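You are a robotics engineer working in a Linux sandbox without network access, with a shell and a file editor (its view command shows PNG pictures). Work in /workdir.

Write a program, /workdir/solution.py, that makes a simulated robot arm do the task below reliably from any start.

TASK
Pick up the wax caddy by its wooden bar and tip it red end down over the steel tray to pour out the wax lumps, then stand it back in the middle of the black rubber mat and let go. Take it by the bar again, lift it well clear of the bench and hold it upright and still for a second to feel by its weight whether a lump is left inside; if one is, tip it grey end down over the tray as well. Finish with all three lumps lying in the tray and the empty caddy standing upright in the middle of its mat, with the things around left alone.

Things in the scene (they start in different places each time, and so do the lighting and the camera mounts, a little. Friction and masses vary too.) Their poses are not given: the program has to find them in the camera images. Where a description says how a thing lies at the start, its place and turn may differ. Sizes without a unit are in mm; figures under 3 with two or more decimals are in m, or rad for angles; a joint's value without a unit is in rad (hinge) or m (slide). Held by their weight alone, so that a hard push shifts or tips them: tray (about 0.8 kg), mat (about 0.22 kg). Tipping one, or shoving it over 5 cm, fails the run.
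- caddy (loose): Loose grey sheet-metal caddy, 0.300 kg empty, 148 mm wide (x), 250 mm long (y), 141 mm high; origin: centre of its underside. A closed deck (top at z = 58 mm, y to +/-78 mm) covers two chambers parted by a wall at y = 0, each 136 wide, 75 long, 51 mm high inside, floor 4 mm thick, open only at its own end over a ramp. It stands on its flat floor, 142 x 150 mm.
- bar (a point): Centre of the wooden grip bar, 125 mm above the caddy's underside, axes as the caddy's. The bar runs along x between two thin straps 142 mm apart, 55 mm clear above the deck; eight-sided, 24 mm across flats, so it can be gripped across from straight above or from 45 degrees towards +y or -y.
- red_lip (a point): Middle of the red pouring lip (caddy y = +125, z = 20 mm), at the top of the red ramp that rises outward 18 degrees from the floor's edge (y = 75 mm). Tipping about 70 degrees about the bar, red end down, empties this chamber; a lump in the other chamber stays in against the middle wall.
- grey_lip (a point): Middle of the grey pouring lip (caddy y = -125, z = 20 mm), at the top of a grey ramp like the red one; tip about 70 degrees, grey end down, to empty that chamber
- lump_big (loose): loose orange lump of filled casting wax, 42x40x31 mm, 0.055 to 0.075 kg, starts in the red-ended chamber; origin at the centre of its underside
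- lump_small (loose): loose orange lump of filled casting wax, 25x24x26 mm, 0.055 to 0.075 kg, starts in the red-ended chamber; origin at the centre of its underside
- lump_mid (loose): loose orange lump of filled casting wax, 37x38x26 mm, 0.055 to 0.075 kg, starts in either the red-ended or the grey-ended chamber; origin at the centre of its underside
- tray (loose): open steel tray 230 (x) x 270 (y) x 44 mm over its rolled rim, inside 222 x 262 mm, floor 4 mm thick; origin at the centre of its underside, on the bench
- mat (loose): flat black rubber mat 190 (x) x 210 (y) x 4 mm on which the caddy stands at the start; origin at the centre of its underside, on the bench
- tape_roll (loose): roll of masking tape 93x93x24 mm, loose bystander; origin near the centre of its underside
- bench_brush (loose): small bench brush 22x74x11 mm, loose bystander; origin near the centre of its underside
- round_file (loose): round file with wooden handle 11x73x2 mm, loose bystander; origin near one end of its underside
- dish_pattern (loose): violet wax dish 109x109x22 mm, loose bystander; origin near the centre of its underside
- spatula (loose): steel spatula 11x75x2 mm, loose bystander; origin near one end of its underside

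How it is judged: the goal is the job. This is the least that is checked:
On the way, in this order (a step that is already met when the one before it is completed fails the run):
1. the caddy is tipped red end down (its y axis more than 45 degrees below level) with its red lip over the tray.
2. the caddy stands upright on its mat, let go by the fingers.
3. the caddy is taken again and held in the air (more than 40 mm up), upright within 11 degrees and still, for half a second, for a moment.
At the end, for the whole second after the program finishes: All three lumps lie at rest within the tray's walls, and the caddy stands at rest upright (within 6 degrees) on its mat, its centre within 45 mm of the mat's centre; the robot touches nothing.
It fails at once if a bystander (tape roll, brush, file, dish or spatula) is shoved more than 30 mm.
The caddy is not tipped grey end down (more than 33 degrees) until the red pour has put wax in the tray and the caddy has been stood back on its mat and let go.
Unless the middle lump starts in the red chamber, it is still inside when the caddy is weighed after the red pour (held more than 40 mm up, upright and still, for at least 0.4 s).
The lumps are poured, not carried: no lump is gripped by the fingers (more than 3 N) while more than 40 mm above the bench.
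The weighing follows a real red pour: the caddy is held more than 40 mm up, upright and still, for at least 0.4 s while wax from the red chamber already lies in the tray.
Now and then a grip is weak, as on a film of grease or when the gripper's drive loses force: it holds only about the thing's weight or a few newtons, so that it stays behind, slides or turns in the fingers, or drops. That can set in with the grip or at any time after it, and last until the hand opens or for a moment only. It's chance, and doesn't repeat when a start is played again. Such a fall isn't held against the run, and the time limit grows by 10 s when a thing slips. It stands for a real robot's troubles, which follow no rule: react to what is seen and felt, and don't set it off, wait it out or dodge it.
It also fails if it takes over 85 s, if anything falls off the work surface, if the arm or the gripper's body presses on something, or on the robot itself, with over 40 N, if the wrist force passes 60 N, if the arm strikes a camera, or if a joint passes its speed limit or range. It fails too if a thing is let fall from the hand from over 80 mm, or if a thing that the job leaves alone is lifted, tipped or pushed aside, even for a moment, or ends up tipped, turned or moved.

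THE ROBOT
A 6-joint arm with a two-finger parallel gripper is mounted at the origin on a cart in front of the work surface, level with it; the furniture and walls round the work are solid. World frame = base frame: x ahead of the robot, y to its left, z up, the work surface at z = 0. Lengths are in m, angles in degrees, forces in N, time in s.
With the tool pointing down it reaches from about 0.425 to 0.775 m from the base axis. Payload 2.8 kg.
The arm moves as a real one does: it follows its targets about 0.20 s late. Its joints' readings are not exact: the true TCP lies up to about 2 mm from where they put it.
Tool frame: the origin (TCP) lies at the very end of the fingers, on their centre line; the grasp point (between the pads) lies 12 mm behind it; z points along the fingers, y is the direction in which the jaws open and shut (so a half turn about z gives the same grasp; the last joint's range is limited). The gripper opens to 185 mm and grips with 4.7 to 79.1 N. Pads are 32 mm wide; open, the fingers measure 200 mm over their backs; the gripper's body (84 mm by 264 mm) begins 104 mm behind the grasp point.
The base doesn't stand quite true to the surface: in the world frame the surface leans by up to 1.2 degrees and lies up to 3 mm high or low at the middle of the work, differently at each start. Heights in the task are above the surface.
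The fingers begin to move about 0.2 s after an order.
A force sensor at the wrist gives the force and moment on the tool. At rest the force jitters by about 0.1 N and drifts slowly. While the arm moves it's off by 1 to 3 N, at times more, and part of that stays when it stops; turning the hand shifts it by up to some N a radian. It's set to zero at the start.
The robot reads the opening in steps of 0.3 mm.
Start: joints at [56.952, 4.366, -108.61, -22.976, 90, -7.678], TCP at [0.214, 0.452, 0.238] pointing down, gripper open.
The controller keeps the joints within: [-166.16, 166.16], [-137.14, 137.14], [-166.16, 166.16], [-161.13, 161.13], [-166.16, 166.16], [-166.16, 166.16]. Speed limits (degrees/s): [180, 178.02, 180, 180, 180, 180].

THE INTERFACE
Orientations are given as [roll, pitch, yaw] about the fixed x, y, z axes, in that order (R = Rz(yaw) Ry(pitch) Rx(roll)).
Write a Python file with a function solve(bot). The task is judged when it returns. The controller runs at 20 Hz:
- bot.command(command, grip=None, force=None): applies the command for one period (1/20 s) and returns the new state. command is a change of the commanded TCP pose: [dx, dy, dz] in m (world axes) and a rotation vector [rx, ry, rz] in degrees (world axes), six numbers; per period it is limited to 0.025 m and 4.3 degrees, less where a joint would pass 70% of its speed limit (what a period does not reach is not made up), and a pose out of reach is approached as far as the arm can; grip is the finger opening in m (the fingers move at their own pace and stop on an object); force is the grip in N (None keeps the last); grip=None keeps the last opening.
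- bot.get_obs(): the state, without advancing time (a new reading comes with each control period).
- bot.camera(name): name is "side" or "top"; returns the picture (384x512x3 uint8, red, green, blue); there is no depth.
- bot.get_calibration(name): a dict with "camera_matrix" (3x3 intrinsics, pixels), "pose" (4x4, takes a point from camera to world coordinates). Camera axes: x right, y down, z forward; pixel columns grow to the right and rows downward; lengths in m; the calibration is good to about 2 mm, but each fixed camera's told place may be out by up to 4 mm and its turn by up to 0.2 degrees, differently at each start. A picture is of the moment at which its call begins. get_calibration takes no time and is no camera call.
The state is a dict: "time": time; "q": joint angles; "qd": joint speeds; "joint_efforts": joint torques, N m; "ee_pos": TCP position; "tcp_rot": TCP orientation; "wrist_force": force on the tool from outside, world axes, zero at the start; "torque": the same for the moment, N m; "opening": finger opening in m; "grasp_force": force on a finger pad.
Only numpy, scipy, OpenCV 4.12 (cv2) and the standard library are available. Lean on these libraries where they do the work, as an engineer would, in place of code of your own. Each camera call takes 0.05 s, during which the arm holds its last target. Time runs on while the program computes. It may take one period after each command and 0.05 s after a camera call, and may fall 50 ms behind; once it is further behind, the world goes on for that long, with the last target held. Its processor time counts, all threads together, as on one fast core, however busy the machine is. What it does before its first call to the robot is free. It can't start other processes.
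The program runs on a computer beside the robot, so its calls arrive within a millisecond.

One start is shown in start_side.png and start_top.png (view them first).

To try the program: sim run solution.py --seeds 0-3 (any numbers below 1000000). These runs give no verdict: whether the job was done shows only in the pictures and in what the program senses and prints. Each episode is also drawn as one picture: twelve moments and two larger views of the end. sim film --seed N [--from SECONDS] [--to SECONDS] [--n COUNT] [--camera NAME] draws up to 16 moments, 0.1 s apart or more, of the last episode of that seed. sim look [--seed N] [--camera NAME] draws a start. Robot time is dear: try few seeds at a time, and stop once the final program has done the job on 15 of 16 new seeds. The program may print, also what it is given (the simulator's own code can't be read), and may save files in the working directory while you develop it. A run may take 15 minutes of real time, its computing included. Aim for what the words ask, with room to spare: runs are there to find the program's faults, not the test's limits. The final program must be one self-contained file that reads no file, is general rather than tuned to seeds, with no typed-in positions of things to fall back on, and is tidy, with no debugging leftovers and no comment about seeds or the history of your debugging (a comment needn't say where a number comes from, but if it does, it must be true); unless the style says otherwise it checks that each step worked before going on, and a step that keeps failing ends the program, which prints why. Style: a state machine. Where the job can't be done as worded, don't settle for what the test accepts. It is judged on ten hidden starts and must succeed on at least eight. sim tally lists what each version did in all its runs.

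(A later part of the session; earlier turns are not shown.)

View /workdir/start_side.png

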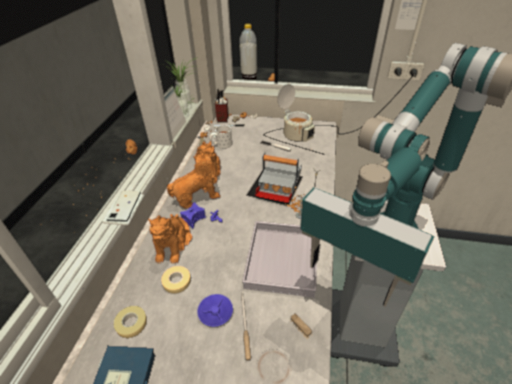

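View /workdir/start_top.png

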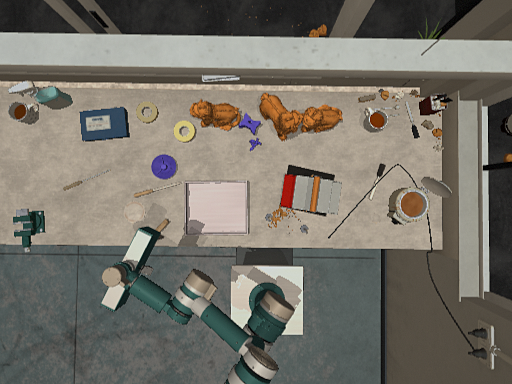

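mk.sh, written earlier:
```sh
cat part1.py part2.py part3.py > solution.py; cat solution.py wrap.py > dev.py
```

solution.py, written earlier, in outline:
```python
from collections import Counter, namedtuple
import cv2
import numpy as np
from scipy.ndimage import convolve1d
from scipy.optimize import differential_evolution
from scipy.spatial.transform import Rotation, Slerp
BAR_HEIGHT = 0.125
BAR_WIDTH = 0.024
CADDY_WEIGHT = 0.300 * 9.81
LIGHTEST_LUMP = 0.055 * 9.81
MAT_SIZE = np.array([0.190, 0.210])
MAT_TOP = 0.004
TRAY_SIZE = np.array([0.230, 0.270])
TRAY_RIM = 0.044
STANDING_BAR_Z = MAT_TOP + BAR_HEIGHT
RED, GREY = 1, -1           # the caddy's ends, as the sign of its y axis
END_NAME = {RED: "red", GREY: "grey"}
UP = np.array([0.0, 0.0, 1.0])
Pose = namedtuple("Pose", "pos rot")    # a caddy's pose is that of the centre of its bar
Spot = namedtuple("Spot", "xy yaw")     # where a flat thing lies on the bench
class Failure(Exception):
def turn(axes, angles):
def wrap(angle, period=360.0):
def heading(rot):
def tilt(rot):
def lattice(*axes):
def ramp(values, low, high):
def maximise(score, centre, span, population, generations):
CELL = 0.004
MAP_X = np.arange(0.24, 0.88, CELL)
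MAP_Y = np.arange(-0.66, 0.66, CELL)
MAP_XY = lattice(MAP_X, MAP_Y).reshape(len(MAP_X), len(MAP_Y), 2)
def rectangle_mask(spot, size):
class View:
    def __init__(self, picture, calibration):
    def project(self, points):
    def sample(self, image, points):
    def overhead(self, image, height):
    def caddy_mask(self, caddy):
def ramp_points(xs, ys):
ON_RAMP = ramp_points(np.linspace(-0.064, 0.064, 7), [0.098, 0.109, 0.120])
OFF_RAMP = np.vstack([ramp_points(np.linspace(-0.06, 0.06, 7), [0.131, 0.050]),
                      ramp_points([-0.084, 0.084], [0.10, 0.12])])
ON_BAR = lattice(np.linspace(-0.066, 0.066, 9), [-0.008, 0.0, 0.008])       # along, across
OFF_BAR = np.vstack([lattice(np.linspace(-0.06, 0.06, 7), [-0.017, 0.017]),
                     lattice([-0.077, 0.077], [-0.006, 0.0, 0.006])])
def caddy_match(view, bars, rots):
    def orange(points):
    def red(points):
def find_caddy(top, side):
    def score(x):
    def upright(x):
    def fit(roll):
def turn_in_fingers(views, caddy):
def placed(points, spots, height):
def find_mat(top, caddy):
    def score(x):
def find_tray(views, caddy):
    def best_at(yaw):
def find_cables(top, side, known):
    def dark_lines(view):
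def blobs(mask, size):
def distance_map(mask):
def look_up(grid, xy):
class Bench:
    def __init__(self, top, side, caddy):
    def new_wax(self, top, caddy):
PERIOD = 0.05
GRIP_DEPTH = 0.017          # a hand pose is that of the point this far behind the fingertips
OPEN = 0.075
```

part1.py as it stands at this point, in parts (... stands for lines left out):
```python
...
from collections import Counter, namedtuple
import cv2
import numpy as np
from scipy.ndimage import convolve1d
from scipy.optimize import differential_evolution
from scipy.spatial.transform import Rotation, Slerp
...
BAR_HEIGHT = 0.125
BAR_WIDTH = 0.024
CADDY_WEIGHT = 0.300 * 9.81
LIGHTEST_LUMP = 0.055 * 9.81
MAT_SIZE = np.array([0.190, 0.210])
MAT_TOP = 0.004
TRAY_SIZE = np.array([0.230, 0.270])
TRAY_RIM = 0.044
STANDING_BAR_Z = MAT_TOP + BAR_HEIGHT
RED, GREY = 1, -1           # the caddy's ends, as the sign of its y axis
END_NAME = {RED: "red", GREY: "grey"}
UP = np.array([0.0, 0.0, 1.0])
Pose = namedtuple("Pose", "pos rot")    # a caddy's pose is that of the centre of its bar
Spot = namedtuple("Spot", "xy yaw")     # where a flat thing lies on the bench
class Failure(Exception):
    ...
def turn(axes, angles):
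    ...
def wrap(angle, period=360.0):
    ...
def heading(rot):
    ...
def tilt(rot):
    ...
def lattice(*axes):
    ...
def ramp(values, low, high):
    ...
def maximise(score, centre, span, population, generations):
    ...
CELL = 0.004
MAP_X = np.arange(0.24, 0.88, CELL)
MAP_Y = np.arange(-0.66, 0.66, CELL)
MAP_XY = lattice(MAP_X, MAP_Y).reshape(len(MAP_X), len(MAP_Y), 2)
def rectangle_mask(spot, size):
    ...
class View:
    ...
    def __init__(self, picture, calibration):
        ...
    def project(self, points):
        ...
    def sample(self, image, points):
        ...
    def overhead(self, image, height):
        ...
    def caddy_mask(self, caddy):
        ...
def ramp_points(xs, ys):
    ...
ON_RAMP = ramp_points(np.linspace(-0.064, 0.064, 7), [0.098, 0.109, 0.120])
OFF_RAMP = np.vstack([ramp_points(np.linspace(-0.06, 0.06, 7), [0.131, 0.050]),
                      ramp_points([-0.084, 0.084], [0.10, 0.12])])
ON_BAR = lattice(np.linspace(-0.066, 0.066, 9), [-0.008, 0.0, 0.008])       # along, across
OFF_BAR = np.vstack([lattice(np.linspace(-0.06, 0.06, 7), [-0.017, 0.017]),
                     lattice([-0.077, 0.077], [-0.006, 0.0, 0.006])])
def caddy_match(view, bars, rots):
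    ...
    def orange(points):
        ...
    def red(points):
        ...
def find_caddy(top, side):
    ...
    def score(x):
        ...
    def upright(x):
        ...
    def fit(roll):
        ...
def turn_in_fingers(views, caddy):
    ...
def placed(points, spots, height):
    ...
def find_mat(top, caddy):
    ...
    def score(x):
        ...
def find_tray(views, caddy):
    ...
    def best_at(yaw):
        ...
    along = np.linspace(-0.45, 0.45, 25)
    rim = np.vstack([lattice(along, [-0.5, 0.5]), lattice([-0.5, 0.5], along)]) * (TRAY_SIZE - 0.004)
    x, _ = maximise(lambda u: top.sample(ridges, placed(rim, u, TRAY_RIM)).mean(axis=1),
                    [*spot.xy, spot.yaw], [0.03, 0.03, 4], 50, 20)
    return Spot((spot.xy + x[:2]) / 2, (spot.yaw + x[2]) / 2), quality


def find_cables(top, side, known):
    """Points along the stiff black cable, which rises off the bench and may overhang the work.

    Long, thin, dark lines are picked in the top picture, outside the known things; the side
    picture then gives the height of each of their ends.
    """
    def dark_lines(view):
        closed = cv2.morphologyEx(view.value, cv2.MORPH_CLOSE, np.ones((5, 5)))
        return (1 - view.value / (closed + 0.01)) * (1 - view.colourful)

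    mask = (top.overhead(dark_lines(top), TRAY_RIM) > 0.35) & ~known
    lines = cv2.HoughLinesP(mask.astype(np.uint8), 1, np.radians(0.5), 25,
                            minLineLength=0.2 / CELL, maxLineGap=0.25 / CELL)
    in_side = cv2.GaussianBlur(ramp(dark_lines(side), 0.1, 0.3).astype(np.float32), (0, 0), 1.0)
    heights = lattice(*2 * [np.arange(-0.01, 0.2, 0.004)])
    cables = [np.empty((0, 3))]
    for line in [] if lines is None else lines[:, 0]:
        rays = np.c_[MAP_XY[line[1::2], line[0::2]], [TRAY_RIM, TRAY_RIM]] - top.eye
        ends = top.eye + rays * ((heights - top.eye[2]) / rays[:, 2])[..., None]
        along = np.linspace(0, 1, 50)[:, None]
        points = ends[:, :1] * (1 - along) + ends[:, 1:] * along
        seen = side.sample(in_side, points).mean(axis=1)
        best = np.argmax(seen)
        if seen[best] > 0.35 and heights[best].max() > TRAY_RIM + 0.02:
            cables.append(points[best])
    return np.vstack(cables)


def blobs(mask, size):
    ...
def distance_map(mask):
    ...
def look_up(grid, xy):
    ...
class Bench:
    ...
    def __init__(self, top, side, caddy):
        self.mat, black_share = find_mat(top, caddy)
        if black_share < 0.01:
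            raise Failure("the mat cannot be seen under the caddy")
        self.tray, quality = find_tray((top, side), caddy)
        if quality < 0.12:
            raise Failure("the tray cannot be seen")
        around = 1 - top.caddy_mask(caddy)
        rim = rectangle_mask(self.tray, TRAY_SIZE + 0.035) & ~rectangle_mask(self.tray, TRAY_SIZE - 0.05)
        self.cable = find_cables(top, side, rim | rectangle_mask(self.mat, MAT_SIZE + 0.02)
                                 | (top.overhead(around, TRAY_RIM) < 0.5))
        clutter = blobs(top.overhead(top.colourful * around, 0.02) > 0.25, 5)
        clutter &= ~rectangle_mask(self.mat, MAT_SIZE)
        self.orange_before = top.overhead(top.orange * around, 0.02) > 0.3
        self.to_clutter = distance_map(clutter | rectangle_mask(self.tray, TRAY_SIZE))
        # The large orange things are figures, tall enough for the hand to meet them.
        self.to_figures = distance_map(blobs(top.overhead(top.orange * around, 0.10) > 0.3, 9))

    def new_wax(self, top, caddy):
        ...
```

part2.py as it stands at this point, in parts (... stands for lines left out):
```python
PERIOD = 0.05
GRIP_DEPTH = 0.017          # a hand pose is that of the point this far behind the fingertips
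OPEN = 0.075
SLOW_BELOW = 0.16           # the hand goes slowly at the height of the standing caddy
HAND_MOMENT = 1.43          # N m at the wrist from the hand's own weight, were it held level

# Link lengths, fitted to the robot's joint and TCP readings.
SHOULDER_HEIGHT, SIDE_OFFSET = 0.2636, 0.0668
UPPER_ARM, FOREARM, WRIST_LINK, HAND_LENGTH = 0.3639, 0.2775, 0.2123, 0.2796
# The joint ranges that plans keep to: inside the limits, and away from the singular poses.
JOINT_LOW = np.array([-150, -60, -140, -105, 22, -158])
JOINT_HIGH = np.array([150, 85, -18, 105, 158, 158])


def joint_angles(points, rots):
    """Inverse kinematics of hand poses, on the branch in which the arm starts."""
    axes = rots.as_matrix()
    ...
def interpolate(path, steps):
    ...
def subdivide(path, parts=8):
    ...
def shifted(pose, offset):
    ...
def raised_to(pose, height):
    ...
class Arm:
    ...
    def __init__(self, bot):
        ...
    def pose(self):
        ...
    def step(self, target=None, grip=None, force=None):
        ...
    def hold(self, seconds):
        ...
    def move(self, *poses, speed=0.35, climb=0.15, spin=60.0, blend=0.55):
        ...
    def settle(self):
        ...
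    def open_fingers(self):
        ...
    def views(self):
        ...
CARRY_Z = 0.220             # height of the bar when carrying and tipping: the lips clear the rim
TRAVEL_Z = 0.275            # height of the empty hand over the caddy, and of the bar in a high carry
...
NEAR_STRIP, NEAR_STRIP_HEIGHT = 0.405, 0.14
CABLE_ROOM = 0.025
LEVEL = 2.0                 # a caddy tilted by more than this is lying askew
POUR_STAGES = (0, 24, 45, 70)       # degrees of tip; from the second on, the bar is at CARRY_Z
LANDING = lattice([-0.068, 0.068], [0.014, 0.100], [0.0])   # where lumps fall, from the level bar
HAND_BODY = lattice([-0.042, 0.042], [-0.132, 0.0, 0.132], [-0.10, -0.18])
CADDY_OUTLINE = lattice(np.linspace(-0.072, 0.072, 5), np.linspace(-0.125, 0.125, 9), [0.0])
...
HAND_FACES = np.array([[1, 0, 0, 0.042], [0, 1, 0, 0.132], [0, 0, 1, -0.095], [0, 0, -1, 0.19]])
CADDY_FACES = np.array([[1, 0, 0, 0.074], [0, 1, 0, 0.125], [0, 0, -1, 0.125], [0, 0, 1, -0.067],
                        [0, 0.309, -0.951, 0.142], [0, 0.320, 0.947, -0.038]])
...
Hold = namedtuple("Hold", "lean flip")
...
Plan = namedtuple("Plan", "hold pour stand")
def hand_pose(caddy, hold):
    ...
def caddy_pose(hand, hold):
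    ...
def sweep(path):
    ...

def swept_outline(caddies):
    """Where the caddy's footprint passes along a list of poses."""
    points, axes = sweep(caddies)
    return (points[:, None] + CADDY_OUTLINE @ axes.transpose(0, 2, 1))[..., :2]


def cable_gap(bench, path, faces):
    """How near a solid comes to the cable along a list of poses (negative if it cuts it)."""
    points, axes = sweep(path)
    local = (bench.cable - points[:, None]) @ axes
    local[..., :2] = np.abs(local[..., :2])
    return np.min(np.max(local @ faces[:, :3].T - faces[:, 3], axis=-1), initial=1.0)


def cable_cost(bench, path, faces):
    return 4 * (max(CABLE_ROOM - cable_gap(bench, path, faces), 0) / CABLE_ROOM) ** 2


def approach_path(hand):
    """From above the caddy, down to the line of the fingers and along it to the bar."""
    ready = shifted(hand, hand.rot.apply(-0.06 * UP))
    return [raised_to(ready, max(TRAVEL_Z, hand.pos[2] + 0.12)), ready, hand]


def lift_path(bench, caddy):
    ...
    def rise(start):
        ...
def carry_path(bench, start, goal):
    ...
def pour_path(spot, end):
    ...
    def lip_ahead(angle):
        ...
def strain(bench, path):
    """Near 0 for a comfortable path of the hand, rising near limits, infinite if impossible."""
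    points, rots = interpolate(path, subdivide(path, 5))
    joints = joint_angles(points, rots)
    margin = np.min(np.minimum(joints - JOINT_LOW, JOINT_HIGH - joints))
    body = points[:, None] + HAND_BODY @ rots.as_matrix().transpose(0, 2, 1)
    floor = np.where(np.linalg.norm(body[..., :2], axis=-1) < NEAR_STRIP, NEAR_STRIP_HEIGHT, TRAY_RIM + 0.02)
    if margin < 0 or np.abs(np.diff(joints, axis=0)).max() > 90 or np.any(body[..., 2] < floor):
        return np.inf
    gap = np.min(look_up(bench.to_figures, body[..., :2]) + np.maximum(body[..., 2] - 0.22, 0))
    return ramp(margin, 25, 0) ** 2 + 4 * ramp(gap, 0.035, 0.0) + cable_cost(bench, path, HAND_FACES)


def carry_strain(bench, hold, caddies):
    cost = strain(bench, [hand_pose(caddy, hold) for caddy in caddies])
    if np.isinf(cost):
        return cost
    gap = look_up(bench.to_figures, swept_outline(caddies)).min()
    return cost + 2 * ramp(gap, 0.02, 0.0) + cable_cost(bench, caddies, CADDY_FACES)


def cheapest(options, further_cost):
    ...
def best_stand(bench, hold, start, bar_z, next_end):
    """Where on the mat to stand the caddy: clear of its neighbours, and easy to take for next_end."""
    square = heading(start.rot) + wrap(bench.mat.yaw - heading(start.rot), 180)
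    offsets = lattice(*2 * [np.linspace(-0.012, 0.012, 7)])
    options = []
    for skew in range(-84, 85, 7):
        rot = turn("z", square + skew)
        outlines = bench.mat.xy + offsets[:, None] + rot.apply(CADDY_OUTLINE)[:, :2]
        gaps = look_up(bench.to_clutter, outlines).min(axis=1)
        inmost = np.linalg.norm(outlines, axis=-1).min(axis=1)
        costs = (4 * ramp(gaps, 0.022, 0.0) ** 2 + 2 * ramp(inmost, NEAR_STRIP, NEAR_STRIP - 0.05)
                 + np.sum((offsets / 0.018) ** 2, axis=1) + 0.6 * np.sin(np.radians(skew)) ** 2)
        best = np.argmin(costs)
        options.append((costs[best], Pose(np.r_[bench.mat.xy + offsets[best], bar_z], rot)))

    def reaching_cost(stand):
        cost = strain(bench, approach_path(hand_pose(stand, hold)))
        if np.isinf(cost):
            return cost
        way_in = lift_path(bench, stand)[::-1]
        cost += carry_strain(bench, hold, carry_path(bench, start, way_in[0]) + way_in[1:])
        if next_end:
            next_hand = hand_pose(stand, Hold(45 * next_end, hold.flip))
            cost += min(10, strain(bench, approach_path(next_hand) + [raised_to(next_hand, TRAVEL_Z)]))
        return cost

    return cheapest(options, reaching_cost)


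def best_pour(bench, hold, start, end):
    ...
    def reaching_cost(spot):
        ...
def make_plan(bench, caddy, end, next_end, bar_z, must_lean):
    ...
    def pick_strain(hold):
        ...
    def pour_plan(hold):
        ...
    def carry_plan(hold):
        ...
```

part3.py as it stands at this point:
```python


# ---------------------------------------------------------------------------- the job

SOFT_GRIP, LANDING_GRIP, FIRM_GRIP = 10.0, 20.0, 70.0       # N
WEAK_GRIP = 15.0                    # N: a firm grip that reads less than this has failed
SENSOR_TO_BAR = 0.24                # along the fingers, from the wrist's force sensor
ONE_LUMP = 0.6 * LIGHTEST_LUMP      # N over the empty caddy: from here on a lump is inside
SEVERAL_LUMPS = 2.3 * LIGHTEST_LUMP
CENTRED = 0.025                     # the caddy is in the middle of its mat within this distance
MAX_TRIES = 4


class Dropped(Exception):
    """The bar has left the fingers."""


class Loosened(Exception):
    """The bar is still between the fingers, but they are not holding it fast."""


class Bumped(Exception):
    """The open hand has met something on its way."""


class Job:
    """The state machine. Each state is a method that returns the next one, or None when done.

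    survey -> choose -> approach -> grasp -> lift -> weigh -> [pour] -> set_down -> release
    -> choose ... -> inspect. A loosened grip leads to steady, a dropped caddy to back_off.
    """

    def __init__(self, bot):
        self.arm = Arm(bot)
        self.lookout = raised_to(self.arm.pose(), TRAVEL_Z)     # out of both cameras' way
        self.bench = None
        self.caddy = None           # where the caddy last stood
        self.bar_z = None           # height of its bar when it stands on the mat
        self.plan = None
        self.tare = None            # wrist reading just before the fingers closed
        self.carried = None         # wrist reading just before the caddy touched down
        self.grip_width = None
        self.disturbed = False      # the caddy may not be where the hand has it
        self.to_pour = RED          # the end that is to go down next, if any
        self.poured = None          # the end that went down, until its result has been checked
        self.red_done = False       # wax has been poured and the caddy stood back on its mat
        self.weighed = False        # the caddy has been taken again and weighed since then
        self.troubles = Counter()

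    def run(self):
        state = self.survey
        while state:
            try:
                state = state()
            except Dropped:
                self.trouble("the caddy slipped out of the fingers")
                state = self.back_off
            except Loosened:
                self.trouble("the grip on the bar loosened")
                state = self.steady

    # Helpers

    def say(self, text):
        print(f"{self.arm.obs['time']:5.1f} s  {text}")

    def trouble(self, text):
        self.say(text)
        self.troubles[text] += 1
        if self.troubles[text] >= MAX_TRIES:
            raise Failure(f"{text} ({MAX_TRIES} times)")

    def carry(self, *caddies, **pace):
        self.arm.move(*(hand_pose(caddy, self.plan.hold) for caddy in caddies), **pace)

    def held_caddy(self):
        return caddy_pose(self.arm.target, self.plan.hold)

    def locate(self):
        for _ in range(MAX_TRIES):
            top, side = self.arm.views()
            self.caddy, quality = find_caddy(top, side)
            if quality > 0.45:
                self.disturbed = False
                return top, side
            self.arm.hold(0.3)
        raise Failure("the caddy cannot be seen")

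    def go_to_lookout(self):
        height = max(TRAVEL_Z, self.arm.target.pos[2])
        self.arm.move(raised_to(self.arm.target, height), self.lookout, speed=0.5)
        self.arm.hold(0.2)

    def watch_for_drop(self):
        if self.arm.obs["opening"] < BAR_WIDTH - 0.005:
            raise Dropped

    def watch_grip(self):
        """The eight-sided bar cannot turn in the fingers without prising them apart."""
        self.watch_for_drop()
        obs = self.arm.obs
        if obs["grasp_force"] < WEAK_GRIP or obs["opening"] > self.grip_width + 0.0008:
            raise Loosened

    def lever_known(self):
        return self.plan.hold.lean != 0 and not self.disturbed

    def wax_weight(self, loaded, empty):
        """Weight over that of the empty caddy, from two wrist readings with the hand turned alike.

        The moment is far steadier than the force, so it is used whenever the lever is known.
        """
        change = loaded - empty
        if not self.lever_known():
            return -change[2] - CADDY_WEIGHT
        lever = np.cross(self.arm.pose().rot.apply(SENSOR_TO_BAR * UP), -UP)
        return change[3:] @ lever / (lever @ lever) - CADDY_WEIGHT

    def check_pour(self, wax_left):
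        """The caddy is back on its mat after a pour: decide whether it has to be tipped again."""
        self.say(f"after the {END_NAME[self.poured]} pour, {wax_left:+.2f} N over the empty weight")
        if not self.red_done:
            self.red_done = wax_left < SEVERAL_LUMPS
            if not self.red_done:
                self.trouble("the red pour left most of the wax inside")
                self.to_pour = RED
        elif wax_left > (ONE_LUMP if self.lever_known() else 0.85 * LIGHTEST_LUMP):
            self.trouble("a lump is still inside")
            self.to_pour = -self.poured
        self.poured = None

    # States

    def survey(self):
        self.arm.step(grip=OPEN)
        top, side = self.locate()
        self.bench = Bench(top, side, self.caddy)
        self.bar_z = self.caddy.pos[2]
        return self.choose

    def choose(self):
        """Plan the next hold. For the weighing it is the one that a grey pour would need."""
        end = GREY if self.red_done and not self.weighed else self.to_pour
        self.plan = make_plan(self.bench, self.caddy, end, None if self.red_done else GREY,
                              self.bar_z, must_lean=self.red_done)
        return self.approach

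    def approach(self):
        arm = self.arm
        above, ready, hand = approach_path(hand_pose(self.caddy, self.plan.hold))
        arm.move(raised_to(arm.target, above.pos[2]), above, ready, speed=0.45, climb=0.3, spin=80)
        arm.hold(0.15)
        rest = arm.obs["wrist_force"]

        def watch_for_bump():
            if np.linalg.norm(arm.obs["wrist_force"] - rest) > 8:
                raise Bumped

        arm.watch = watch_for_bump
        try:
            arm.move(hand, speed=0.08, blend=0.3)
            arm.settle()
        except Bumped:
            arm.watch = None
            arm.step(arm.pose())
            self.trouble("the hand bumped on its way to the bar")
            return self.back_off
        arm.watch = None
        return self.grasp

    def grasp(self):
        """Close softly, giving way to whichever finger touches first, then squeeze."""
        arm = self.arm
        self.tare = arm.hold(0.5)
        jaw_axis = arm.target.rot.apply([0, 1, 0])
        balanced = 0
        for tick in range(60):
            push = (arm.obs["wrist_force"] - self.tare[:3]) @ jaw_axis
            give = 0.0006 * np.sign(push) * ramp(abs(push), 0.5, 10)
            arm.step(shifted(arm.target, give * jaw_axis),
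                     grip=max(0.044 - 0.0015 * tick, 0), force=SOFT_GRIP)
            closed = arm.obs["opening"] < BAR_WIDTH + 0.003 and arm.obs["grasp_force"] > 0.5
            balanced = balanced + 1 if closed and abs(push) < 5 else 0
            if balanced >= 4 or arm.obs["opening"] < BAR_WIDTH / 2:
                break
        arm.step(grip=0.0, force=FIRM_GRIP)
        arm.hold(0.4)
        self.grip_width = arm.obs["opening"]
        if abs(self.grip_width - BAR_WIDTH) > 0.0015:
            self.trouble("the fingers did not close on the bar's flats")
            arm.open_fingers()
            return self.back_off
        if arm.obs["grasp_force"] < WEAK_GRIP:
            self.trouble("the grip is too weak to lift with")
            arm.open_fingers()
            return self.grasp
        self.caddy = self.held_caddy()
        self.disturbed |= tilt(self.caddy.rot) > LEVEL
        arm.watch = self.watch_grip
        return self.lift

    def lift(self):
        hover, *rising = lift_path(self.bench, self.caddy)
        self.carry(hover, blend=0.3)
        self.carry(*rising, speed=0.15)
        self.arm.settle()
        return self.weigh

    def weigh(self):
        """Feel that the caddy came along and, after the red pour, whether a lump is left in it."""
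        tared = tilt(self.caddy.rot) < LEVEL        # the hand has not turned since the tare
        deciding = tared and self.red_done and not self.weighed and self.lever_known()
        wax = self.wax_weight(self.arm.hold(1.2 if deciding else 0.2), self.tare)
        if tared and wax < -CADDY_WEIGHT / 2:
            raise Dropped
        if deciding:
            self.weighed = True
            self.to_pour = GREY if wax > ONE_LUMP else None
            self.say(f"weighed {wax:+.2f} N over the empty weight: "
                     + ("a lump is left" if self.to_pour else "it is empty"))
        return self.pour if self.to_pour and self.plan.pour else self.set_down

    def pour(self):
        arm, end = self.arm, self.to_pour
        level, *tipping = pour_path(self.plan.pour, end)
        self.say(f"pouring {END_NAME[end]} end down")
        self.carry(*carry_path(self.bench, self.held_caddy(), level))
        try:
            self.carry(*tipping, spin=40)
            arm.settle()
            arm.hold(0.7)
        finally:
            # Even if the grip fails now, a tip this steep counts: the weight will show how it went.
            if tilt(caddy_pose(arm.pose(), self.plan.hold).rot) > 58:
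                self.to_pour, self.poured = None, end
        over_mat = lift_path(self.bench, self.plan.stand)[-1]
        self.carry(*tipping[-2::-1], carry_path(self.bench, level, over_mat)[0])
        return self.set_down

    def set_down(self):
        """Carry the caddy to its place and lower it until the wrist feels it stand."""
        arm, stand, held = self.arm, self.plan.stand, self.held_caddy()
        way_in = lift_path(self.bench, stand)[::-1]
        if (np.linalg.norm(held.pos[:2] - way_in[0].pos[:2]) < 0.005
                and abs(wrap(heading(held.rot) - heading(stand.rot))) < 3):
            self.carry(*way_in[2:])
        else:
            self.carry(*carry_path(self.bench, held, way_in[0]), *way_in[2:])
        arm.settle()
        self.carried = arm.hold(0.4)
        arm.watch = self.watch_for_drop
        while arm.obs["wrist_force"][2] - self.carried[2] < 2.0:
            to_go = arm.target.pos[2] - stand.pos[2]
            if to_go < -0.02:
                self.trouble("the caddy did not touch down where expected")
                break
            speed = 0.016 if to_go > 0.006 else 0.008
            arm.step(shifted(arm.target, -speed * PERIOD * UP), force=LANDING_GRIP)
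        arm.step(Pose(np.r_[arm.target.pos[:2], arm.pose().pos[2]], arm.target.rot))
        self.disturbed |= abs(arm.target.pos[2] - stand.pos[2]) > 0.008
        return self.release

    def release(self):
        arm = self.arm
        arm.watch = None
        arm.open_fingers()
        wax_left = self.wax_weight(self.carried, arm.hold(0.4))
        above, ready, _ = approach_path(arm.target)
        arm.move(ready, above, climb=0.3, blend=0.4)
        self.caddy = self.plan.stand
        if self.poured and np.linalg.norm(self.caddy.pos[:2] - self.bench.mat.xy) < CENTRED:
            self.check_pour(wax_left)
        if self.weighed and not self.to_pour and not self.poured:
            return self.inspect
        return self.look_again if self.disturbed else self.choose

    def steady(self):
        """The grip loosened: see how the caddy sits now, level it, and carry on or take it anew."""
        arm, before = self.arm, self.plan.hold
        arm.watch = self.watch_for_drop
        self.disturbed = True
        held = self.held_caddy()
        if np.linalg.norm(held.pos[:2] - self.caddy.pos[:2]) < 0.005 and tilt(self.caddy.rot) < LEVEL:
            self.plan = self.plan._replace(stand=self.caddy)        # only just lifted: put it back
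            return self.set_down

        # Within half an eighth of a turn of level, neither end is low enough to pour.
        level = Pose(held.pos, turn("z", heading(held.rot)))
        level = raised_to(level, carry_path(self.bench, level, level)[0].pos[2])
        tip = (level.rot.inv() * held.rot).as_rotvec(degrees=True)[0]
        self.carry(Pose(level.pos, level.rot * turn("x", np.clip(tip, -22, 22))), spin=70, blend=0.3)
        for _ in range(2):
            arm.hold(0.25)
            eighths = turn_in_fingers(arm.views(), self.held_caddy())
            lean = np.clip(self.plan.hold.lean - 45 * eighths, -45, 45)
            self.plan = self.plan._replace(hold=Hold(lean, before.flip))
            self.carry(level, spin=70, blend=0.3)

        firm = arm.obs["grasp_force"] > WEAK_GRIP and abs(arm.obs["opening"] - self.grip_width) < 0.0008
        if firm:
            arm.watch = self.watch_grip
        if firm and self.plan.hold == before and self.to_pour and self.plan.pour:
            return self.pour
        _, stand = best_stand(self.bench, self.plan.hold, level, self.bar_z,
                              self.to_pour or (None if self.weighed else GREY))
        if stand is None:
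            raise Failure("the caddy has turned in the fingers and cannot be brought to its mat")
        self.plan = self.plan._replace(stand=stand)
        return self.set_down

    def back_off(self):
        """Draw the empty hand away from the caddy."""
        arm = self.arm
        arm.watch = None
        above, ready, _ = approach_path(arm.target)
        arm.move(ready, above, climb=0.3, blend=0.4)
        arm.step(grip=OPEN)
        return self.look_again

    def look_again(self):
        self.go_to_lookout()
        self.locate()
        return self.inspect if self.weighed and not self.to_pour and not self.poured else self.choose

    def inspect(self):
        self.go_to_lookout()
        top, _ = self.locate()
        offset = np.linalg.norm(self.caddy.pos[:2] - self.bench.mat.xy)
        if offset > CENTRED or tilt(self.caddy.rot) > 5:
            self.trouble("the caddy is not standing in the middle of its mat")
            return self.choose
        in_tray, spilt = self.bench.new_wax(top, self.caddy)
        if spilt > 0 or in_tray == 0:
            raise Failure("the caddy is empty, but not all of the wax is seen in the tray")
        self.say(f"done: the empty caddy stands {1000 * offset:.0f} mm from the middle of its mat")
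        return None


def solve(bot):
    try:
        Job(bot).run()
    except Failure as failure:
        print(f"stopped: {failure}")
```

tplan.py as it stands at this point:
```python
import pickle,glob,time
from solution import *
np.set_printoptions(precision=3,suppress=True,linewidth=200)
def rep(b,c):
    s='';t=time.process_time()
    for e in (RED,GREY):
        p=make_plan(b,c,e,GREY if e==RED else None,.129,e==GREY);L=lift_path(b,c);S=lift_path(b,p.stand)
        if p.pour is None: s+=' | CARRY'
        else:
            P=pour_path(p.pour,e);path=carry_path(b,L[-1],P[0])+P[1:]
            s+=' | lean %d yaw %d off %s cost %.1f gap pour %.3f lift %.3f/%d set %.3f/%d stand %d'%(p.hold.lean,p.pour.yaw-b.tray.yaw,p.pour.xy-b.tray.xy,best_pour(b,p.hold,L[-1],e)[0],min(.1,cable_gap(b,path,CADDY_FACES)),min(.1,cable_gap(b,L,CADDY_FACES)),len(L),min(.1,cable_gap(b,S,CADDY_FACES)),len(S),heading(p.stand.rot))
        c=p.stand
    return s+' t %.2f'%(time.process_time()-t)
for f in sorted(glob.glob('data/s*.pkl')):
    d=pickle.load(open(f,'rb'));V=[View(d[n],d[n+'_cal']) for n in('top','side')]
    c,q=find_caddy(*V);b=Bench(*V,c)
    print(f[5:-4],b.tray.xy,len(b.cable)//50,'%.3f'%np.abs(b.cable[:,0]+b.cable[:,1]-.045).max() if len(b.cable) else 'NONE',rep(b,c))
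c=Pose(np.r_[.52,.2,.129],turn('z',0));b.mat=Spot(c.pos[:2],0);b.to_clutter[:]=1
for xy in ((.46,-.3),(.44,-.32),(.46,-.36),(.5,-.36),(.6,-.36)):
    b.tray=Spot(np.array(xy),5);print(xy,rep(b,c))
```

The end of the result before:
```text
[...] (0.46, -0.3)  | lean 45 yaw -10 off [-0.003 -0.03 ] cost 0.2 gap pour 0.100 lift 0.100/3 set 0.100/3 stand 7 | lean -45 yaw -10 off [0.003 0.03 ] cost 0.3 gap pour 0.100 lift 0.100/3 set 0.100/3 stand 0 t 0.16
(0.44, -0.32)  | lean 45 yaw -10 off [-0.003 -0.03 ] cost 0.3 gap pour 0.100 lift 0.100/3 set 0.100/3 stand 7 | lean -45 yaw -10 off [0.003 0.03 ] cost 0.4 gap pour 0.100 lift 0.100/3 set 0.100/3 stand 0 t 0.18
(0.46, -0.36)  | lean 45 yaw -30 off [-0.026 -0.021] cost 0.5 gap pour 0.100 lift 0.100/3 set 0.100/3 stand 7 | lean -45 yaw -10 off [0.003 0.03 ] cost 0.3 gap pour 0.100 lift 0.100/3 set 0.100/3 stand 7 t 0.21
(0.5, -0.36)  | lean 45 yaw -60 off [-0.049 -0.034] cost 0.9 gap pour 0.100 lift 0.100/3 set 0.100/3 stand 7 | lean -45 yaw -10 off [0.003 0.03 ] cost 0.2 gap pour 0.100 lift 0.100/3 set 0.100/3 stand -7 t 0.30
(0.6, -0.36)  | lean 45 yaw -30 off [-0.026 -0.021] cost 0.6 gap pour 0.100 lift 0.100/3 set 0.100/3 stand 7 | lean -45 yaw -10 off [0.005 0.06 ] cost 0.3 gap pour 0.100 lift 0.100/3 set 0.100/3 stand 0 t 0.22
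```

```bash
cd /workdir; python3 - <<'E'
def sub(s,a,b):
    assert s.count(a)==1,(a,s.count(a)); return s.replace(a,b)
s=open('part1.py').read()
a=s.index("def find_cables");b=s.index("def blobs")
s=s[:a]+'''def find_cable(top, side, known):
    """Points along the stiff black cable, which rises off the bench and may overhang the work.

    Long, thin, dark lines are picked in the top picture, outside the known things; the side
    picture then gives the heights of their ends. No points if no such line is raised.
    """
    def dark_lines(view):
        closed = cv2.morphologyEx(view.value, cv2.MORPH_CLOSE, np.ones((5, 5)))
        return (1 - view.value / (closed + 0.01)) * (1 - view.colourful)

    mask = ((top.overhead(dark_lines(top), TRAY_RIM) > 0.35) & ~known).astype(np.uint8)
    _, labels, stats, _ = cv2.connectedComponentsWithStats(mask)
    mask[stats[labels, cv2.CC_STAT_AREA] < 8] = 0
    cells = np.argwhere(mask)
    lines = cv2.HoughLines(mask, 1.5, np.radians(1), 30)
    in_side = cv2.GaussianBlur(ramp(dark_lines(side), 0.08, 0.25).astype(np.float32), (0, 0), 1.0)
    heights = lattice(*2 * [np.arange(-0.01, 0.2, 0.004)])
    along = np.linspace(0, 1, 50)[:, None]
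    for distance, angle in [] if lines is None else lines[:12, 0]:
        on_line = cells[np.abs(cells @ [np.sin(angle), np.cos(angle)] - distance) < 2]
        xy = MAP_XY[tuple(on_line.T)]
        direction, centre = cv2.fitLine(xy.astype(np.float32), cv2.DIST_L2, 0, 0.01, 0.01).reshape(2, 2)
        reach = (xy - centre) @ direction
        rays = np.c_[centre + np.outer([reach.min(), reach.max()], direction), [TRAY_RIM] * 2] - top.eye
        ends = top.eye + rays * ((heights - top.eye[2]) / rays[:, 2])[..., None]
        points = ends[:, :1] * (1 - along) + ends[:, 1:] * along
        seen = side.sample(in_side, points).mean(axis=1)
        best = np.argmax(seen)
        if seen[best] > 0.3 and heights[best].max() > TRAY_RIM + 0.02:
            return points[best]
    return np.empty((0, 3))


'''+s[b:]
s=sub(s,"""find_cables(top, side, rim | rectangle_mask(self.mat, MAT_SIZE + 0.02)
                                 |""","""find_cable(top, side, rim | rectangle_mask(self.mat, MAT_SIZE + 0.02)
                                |""")
open('part1.py','w').write(s)
s=open('part2.py').read()
a=s.index("def cable_gap");b=s.index("def approach_path")
s=s[:a]+'''def cable_gaps(bench, points, axes, faces):
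    """How near a solid is to the cable in each of several poses (negative if it cuts it)."""
    local = (bench.cable - points[:, None]) @ axes
    local[..., :2] = np.abs(local[..., :2])
    return np.min(np.max(local @ faces[:, :3].T - faces[:, 3], axis=-1), axis=-1, initial=1.0)


def cable_gap(bench, path, faces):
    return cable_gaps(bench, *sweep(path), faces).min()


def cable_cost(gap):
    return 6 * (np.maximum(CABLE_ROOM - gap, 0) / CABLE_ROOM) ** 2


'''+s[b:]
s=sub(s,"cable_cost(bench, path, HAND_FACES)","cable_cost(cable_gap(bench, path, HAND_FACES))")
s=sub(s,"cable_cost(bench, caddies, CADDY_FACES)","cable_cost(cable_gap(bench, caddies, CADDY_FACES))")
s=sub(s,"np.linspace(-0.012, 0.012, 7)","np.linspace(-0.016, 0.016, 9)")
s=sub(s,'''        costs = (4 * ramp(gaps, 0.022, 0.0) ** 2 + 2 * ramp(inmost, NEAR_STRIP, NEAR_STRIP - 0.05)
                 + np.sum''','''        bars = np.c_[bench.mat.xy + offsets, np.full(len(offsets), bar_z)]
        costs = (4 * ramp(gaps, 0.022, 0.0) ** 2 + 2 * ramp(inmost, NEAR_STRIP, NEAR_STRIP - 0.05)
                 + cable_cost(cable_gaps(bench, bars + 0.01 * UP, rot.as_matrix(), CADDY_FACES))
                 + np.sum''')
s=sub(s,"Pose(np.r_[bench.mat.xy + offsets[best], bar_z], rot)","Pose(bars[best], rot)")
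s=sub(s,"-140, -105, 22","-140, -120, 22")
open('part2.py','w').write(s)
s=open('part3.py').read()
s=sub(s,"CENTRED = 0.025 ","CENTRED = 0.030 ")
open('part3.py','w').write(s)
E
sh mk.sh; sed -i "s/len(b.cable)\/\/50,/b.cable[[0,-1]].ravel() if len(b.cable) else 0,/; s/stand %d'/stand %d %s'/; s/heading(p.stand.rot))$/heading(p.stand.rot),p.stand.pos[:2]-b.mat.xy)/" tplan.py; OMP_NUM_THREADS=1 python3 tplan.py; python3 - <<'E'
import pickle,glob
from solution import *
np.set_printoptions(precision=3,suppress=True)
for f in glob.glob('/workdir/logs/*.pkl'):
    _,ims,cal=pickle.load(open(f,'rb'));V=[View(i[2],cal[i[1]]) for i in ims[:2]];c,q=find_caddy(*V);b=Bench(*V,c);print(f[14:],round(q,2),b.tray.xy,b.cable[[0,-1]].ravel() if len(b.cable) else None)
E
```

```text
s00 [ 0.516 -0.226] [ 0.292 -0.242  0.122  0.616 -0.568 -0.01 ] 0.005  | lean 0 yaw -20 off [-0.028 -0.018] cost 0.7 gap pour 0.031 lift 0.100/3 set 0.100/3 stand -18 [0. 0.] | lean -45 yaw 0 off [0.006 0.029] cost 0.0 gap pour 0.050 lift 0.100/3 set 0.100/3 stand -18 [0. 0.] t 0.24
s01 [0.571 0.345] [ 0.288 -0.238  0.142  0.748 -0.664 -0.01 ] 0.039  | lean 0 yaw 29 off [ 0.015 -0.026] cost 2.6 gap pour 0.044 lift 0.038/3 set 0.027/3 stand 2 [0. 0.] | lean -45 yaw 19 off [-0.02   0.057] cost 0.4 gap pour 0.034 lift 0.027/3 set 0.027/3 stand 2 [0. 0.] t 0.61
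s02 [ 0.539 -0.114] [ 0.287 -0.248  0.118  0.757 -0.669 -0.01 ] 0.043  | lean 45 yaw 0 off [ 0.004 -0.03 ] cost 0.0 gap pour 0.079 lift 0.100/3 set 0.100/3 stand 5 [0. 0.] | lean -45 yaw 0 off [-0.004  0.03 ] cost 0.0 gap pour 0.100 lift 0.100/3 set 0.100/3 stand 5 [0. 0.] t 0.21
s03 [0.403 0.226] [ 0.285 -0.253  0.122  0.756 -0.673 -0.006] 0.038  | lean 0 yaw 0 off [-0.006 -0.06 ] cost 0.1 gap pour 0.082 lift 0.052/3 set 0.061/3 stand 2 [0. 0.] | lean -45 yaw 10 off [-0.002  0.03 ] cost 0.5 gap pour 0.088 lift 0.061/3 set 0.061/3 stand 2 [0. 0.] t 0.32
s04 [ 0.533 -0.216] [ 0.286 -0.245  0.13   0.741 -0.672 -0.01 ] 0.023  | lean 45 yaw 0 off [-0.004 -0.03 ] cost 0.0 gap pour 0.042 lift 0.100/3 set 0.100/3 stand 15 [0. 0.] | lean -45 yaw 0 off [0.004 0.03 ] cost 0.0 gap pour 0.053 lift 0.100/3 set 0.100/3 stand 1 [0. 0.] t 0.19
s05 [ 0.477 -0.307] [ 0.291 -0.242  0.13   0.609 -0.572 -0.01 ] 0.008  | lean 45 yaw 0 off [0.017 0.012] cost 1.6 gap pour 0.021 lift 0.100/3 set 0.100/3 stand 31 [0. 0.] | lean -45 yaw -9 off [0.02  0.056] cost 0.3 gap pour 0.022 lift 0.100/3 set 0.100/3 stand 31 [0. 0.] t 0.66
s06 [ 0.526 -0.309] [ 0.296 -0.246  0.142  0.615 -0.571  0.002] 0.006  | lean 0 yaw 0 off [0.013 0.017] cost 2.3 gap pour 0.038 lift 0.100/3 set 0.100/3 stand 8 [0. 0.] | lean -45 yaw 0 off [-0.004  0.03 ] cost 0.2 gap pour 0.023 lift 0.100/3 set 0.100/3 stand 8 [0. 0.] t 0.47
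s07 [0.535 0.199] [ 0.29  -0.248  0.126  0.755 -0.668 -0.01 ] 0.042  | lean 45 yaw 0 off [ 0.   -0.03] cost 0.0 gap pour 0.044 lift 0.044/3 set 0.047/3 stand -13 [0. 0.] | lean -45 yaw 0 off [-0.    0.03] cost 0.0 gap pour 0.047 lift 0.047/3 set 0.047/3 stand -13 [0. 0.] t 0.22
s13569 [0.372 0.29 ] [ 0.285 -0.241  0.146  0.603 -0.575  0.006] 0.017  | lean 45 yaw 10 off [ 0.007 -0.029] cost 0.4 gap pour 0.100 lift 0.100/3 set 0.100/3 stand -3 [0. 0.] | lean -45 yaw 10 off [-0.007  0.029] cost 0.4 gap pour 0.100 lift 0.100/3 set 0.100/3 stand -3 [0. 0.] t 0.24
s16386 [0.586 0.288] [ 0.287 -0.25   0.134  0.755 -0.675 -0.01 ] 0.035  | lean 45 yaw 0 off [-0.006 -0.06 ] cost 0.5 gap pour 0.061 lift 0.061/3 set 0.033/3 stand -10 [0. 0.] | lean -45 yaw 9 off [-0.002  0.03 ] cost 0.3 gap pour 0.033 lift 0.033/3 set 0.036/3 stand -17 [0. 0.] t 0.70
s17624 [ 0.55  -0.306] [ 0.29  -0.243  0.138  0.733 -0.688 -0.01 ] 0.002  | lean 45 yaw -40 off [-0.028 -0.019] cost 1.1 gap pour 0.020 lift 0.100/3 set 0.100/3 stand 12 [0. 0.] | lean -45 yaw 0 off [-0.005  0.03 ] cost 0.1 gap pour 0.026 lift 0.100/3 set 0.100/3 stand 5 [0. 0.] t 0.41
s23289 [0.406 0.249] [ 0.295 -0.236  0.15   0.611 -0.565 -0.01 ] 0.014  | lean 0 yaw 0 off [-0.001 -0.06 ] cost 0.1 gap pour 0.043 lift 0.036/4 set 0.030/4 stand -21 [0. 0.] | lean -45 yaw 10 off [-0.005  0.03 ] cost 0.3 gap pour 0.042 lift 0.030/4 set 0.036/4 stand -28 [0. 0.] t 0.19
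s36359 [ 0.481 -0.262] [ 0.395 -0.342  0.098  0.606 -0.569  0.002] 0.008  | lean 45 yaw 0 off [ 0.015 -0.005] cost 0.5 gap pour 0.023 lift 0.100/3 set 0.100/3 stand 3 [0. 0.] | lean -45 yaw -10 off [0.005 0.03 ] cost 0.2 gap pour 0.028 lift 0.100/3 set 0.100/3 stand -10 [0. 0.] t 0.36
s61334 [ 0.486 -0.267] [ 0.346 -0.284  0.114  0.614 -0.571 -0.01 ] 0.016  | lean 45 yaw 0 off [ 0.015 -0.005] cost 0.4 gap pour 0.025 lift 0.100/3 set 0.100/3 stand 19 [0. 0.] | lean -45 yaw -9 off [0.011 0.059] cost 0.2 gap pour 0.030 lift 0.100/3 set 0.100/3 stand 19 [0. 0.] t 0.49
s74962 [0.486 0.336] [ 0.294 -0.244  0.142  0.582 -0.535  0.022] 0.005  | lean 45 yaw 9 off [ 0.001 -0.03 ] cost 0.1 gap pour 0.096 lift 0.092/3 set 0.082/3 stand -5 [0. 0.] | lean -45 yaw 9 off [-0.001  0.03 ] cost 0.2 gap pour 0.082 lift 0.082/3 set 0.082/3 stand -5 [0. 0.] t 0.28
s79039 [0.473 0.233] [ 0.432 -0.384  0.074  0.608 -0.572  0.002] 0.009  | lean 45 yaw 0 off [ 0.001 -0.03 ] cost 0.0 gap pour 0.099 lift 0.015/4 set 0.019/4 stand -16 [0.    0.008] | lean -45 yaw 0 off [-0.001  0.03 ] cost 0.0 gap pour 0.098 lift 0.019/4 set 0.019/4 stand -16 [0.    0.008] t 0.29
s85284 [ 0.558 -0.269] [ 0.29  -0.239  0.142  0.605 -0.568 -0.002] 0.008  | lean 45 yaw 0 off [-0.004 -0.03 ] cost 0.3 gap pour 0.045 lift 0.100/3 set 0.100/3 stand 29 [0. 0.] | lean -45 yaw 0 off [0.004 0.03 ] cost 0.0 gap pour 0.044 lift 0.100/3 set 0.100/3 stand 8 [0. 0.] t 0.28
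s88588 [ 0.571 -0.25 ] [ 0.302 -0.238  0.15   0.614 -0.572 -0.006] 0.019  | lean 0 yaw 19 off [ 0.02  -0.027] cost 1.2 gap pour 0.068 lift 0.100/3 set 0.100/3 stand 1 [0. 0.] | lean -45 yaw 0 off [0.005 0.03 ] cost 0.0 gap pour 0.050 lift 0.100/3 set 0.100/3 stand 1 [0. 0.] t 0.30
s90332 [0.597 0.369] [ 0.45  -0.409  0.07   0.61  -0.585  0.006] 0.020  | lean 45 yaw 9 off [ 0.005 -0.03 ] cost 0.2 gap pour 0.100 lift 0.014/4 set 0.022/4 stand -57 [-0.004  0.004] | lean -45 yaw 30 off [-0.028  0.018] cost 0.5 gap pour 0.080 lift 0.022/4 set 0.022/4 stand -57 [-0.004  0.004] t 0.45
s92930 [ 0.55  -0.139] [ 0.285 -0.249  0.122  0.742 -0.672 -0.01 ] 0.025  | lean 0 yaw -29 off [-0.028 -0.018] cost 0.6 gap pour 0.071 lift 0.100/3 set 0.100/3 stand 4 [0. 0.] | lean -45 yaw 0 off [0.   0.03] cost 0.0 gap pour 0.100 lift 0.100/3 set 0.100/3 stand 4 [0. 0.] t 0.22
(0.46, -0.3)  | lean 45 yaw 0 off [0.029 0.018] cost 2.3 gap pour 0.020 lift 0.100/3 set 0.100/3 stand 7 [0. 0.] | lean -45 yaw -30 off [0.025 0.054] cost 0.7 gap pour 0.022 lift 0.100/3 set 0.100/3 stand 0 [0. 0.] t 0.84
(0.44, -0.32)  | lean 45 yaw 0 off [0.029 0.018] cost 7.1 gap pour 0.002 lift 0.100/3 set 0.100/3 stand 7 [0. 0.] | lean -45 yaw -50 off [0.042 0.042] cost 1.1 gap pour 0.019 lift 0.100/3 set 0.100/3 stand 0 [0. 0.] t 0.98
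(0.46, -0.36)  | lean 45 yaw -10 off [0.016 0.014] cost 13.0 gap pour -0.008 lift 0.100/3 set 0.100/3 stand 7 [0. 0.] | lean -45 yaw -60 off [0.041 0.047] cost 2.3 gap pour 0.013 lift 0.100/3 set 0.100/3 stand 0 [0. 0.] t 1.31
(0.5, -0.36)  | lean 45 yaw -60 off [-0.033 -0.005] cost 6.0 gap pour 0.003 lift 0.100/3 set 0.100/3 stand 7 [0. 0.] | lean -45 yaw -40 off [0.034 0.049] cost 0.7 gap pour 0.025 lift 0.100/3 set 0.100/3 stand 0 [0. 0.] t 0.84
(0.6, -0.36)  | lean 45 yaw -30 off [-0.026 -0.021] cost 0.6 gap pour 0.030 lift 0.100/3 set 0.100/3 stand 7 [0. 0.] | lean -45 yaw -10 off [0.005 0.06 ] cost 0.3 gap pour 0.039 lift 0.100/3 set 0.100/3 stand 0 [0. 0.] t 0.31
17597.pkl 0.9 [ 0.539 -0.114] [ 0.287 -0.248  0.118  0.757 -0.669 -0.01 ]
75092.pkl 0.96 [ 0.504 -0.27 ] [ 0.351 -0.286  0.114  0.618 -0.574 -0.006]
39908.pkl 0.92 [ 0.548 -0.225] [ 0.404 -0.343  0.094  0.613 -0.573 -0.006]
21517.pkl 0.96 [ 0.516 -0.226] [ 0.292 -0.242  0.122  0.616 -0.568 -0.01 ]
93583.pkl 0.88 [0.374 0.201] [ 0.286 -0.246  0.142  0.767 -0.662  0.006]
84160.pkl 0.96 [ 0.509 -0.287] [0.373 0.542 0.182 0.442 0.468 0.026]
42993.pkl 0.94 [ 0.533 -0.216] [ 0.286 -0.245  0.13   0.741 -0.672 -0.01 ]
29263.pkl 0.84 [0.575 0.337] [ 0.289 -0.237  0.134  0.735 -0.68  -0.01 ]
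3611.pkl 0.89 [0.571 0.345] [ 0.288 -0.238  0.142  0.748 -0.664 -0.01 ]
12418.pkl 0.96 [ 0.526 -0.309] [ 0.296 -0.246  0.142  0.615 -0.571  0.002]
732.pkl 0.82 [0.535 0.199] [ 0.29  -0.248  0.126  0.755 -0.668 -0.01 ]
96314.pkl 0.96 [ 0.477 -0.307] [ 0.291 -0.242  0.13   0.609 -0.572 -0.01 ]
7856.pkl 0.85 [0.403 0.225] [ 0.285 -0.253  0.122  0.755 -0.673 -0.006]
```

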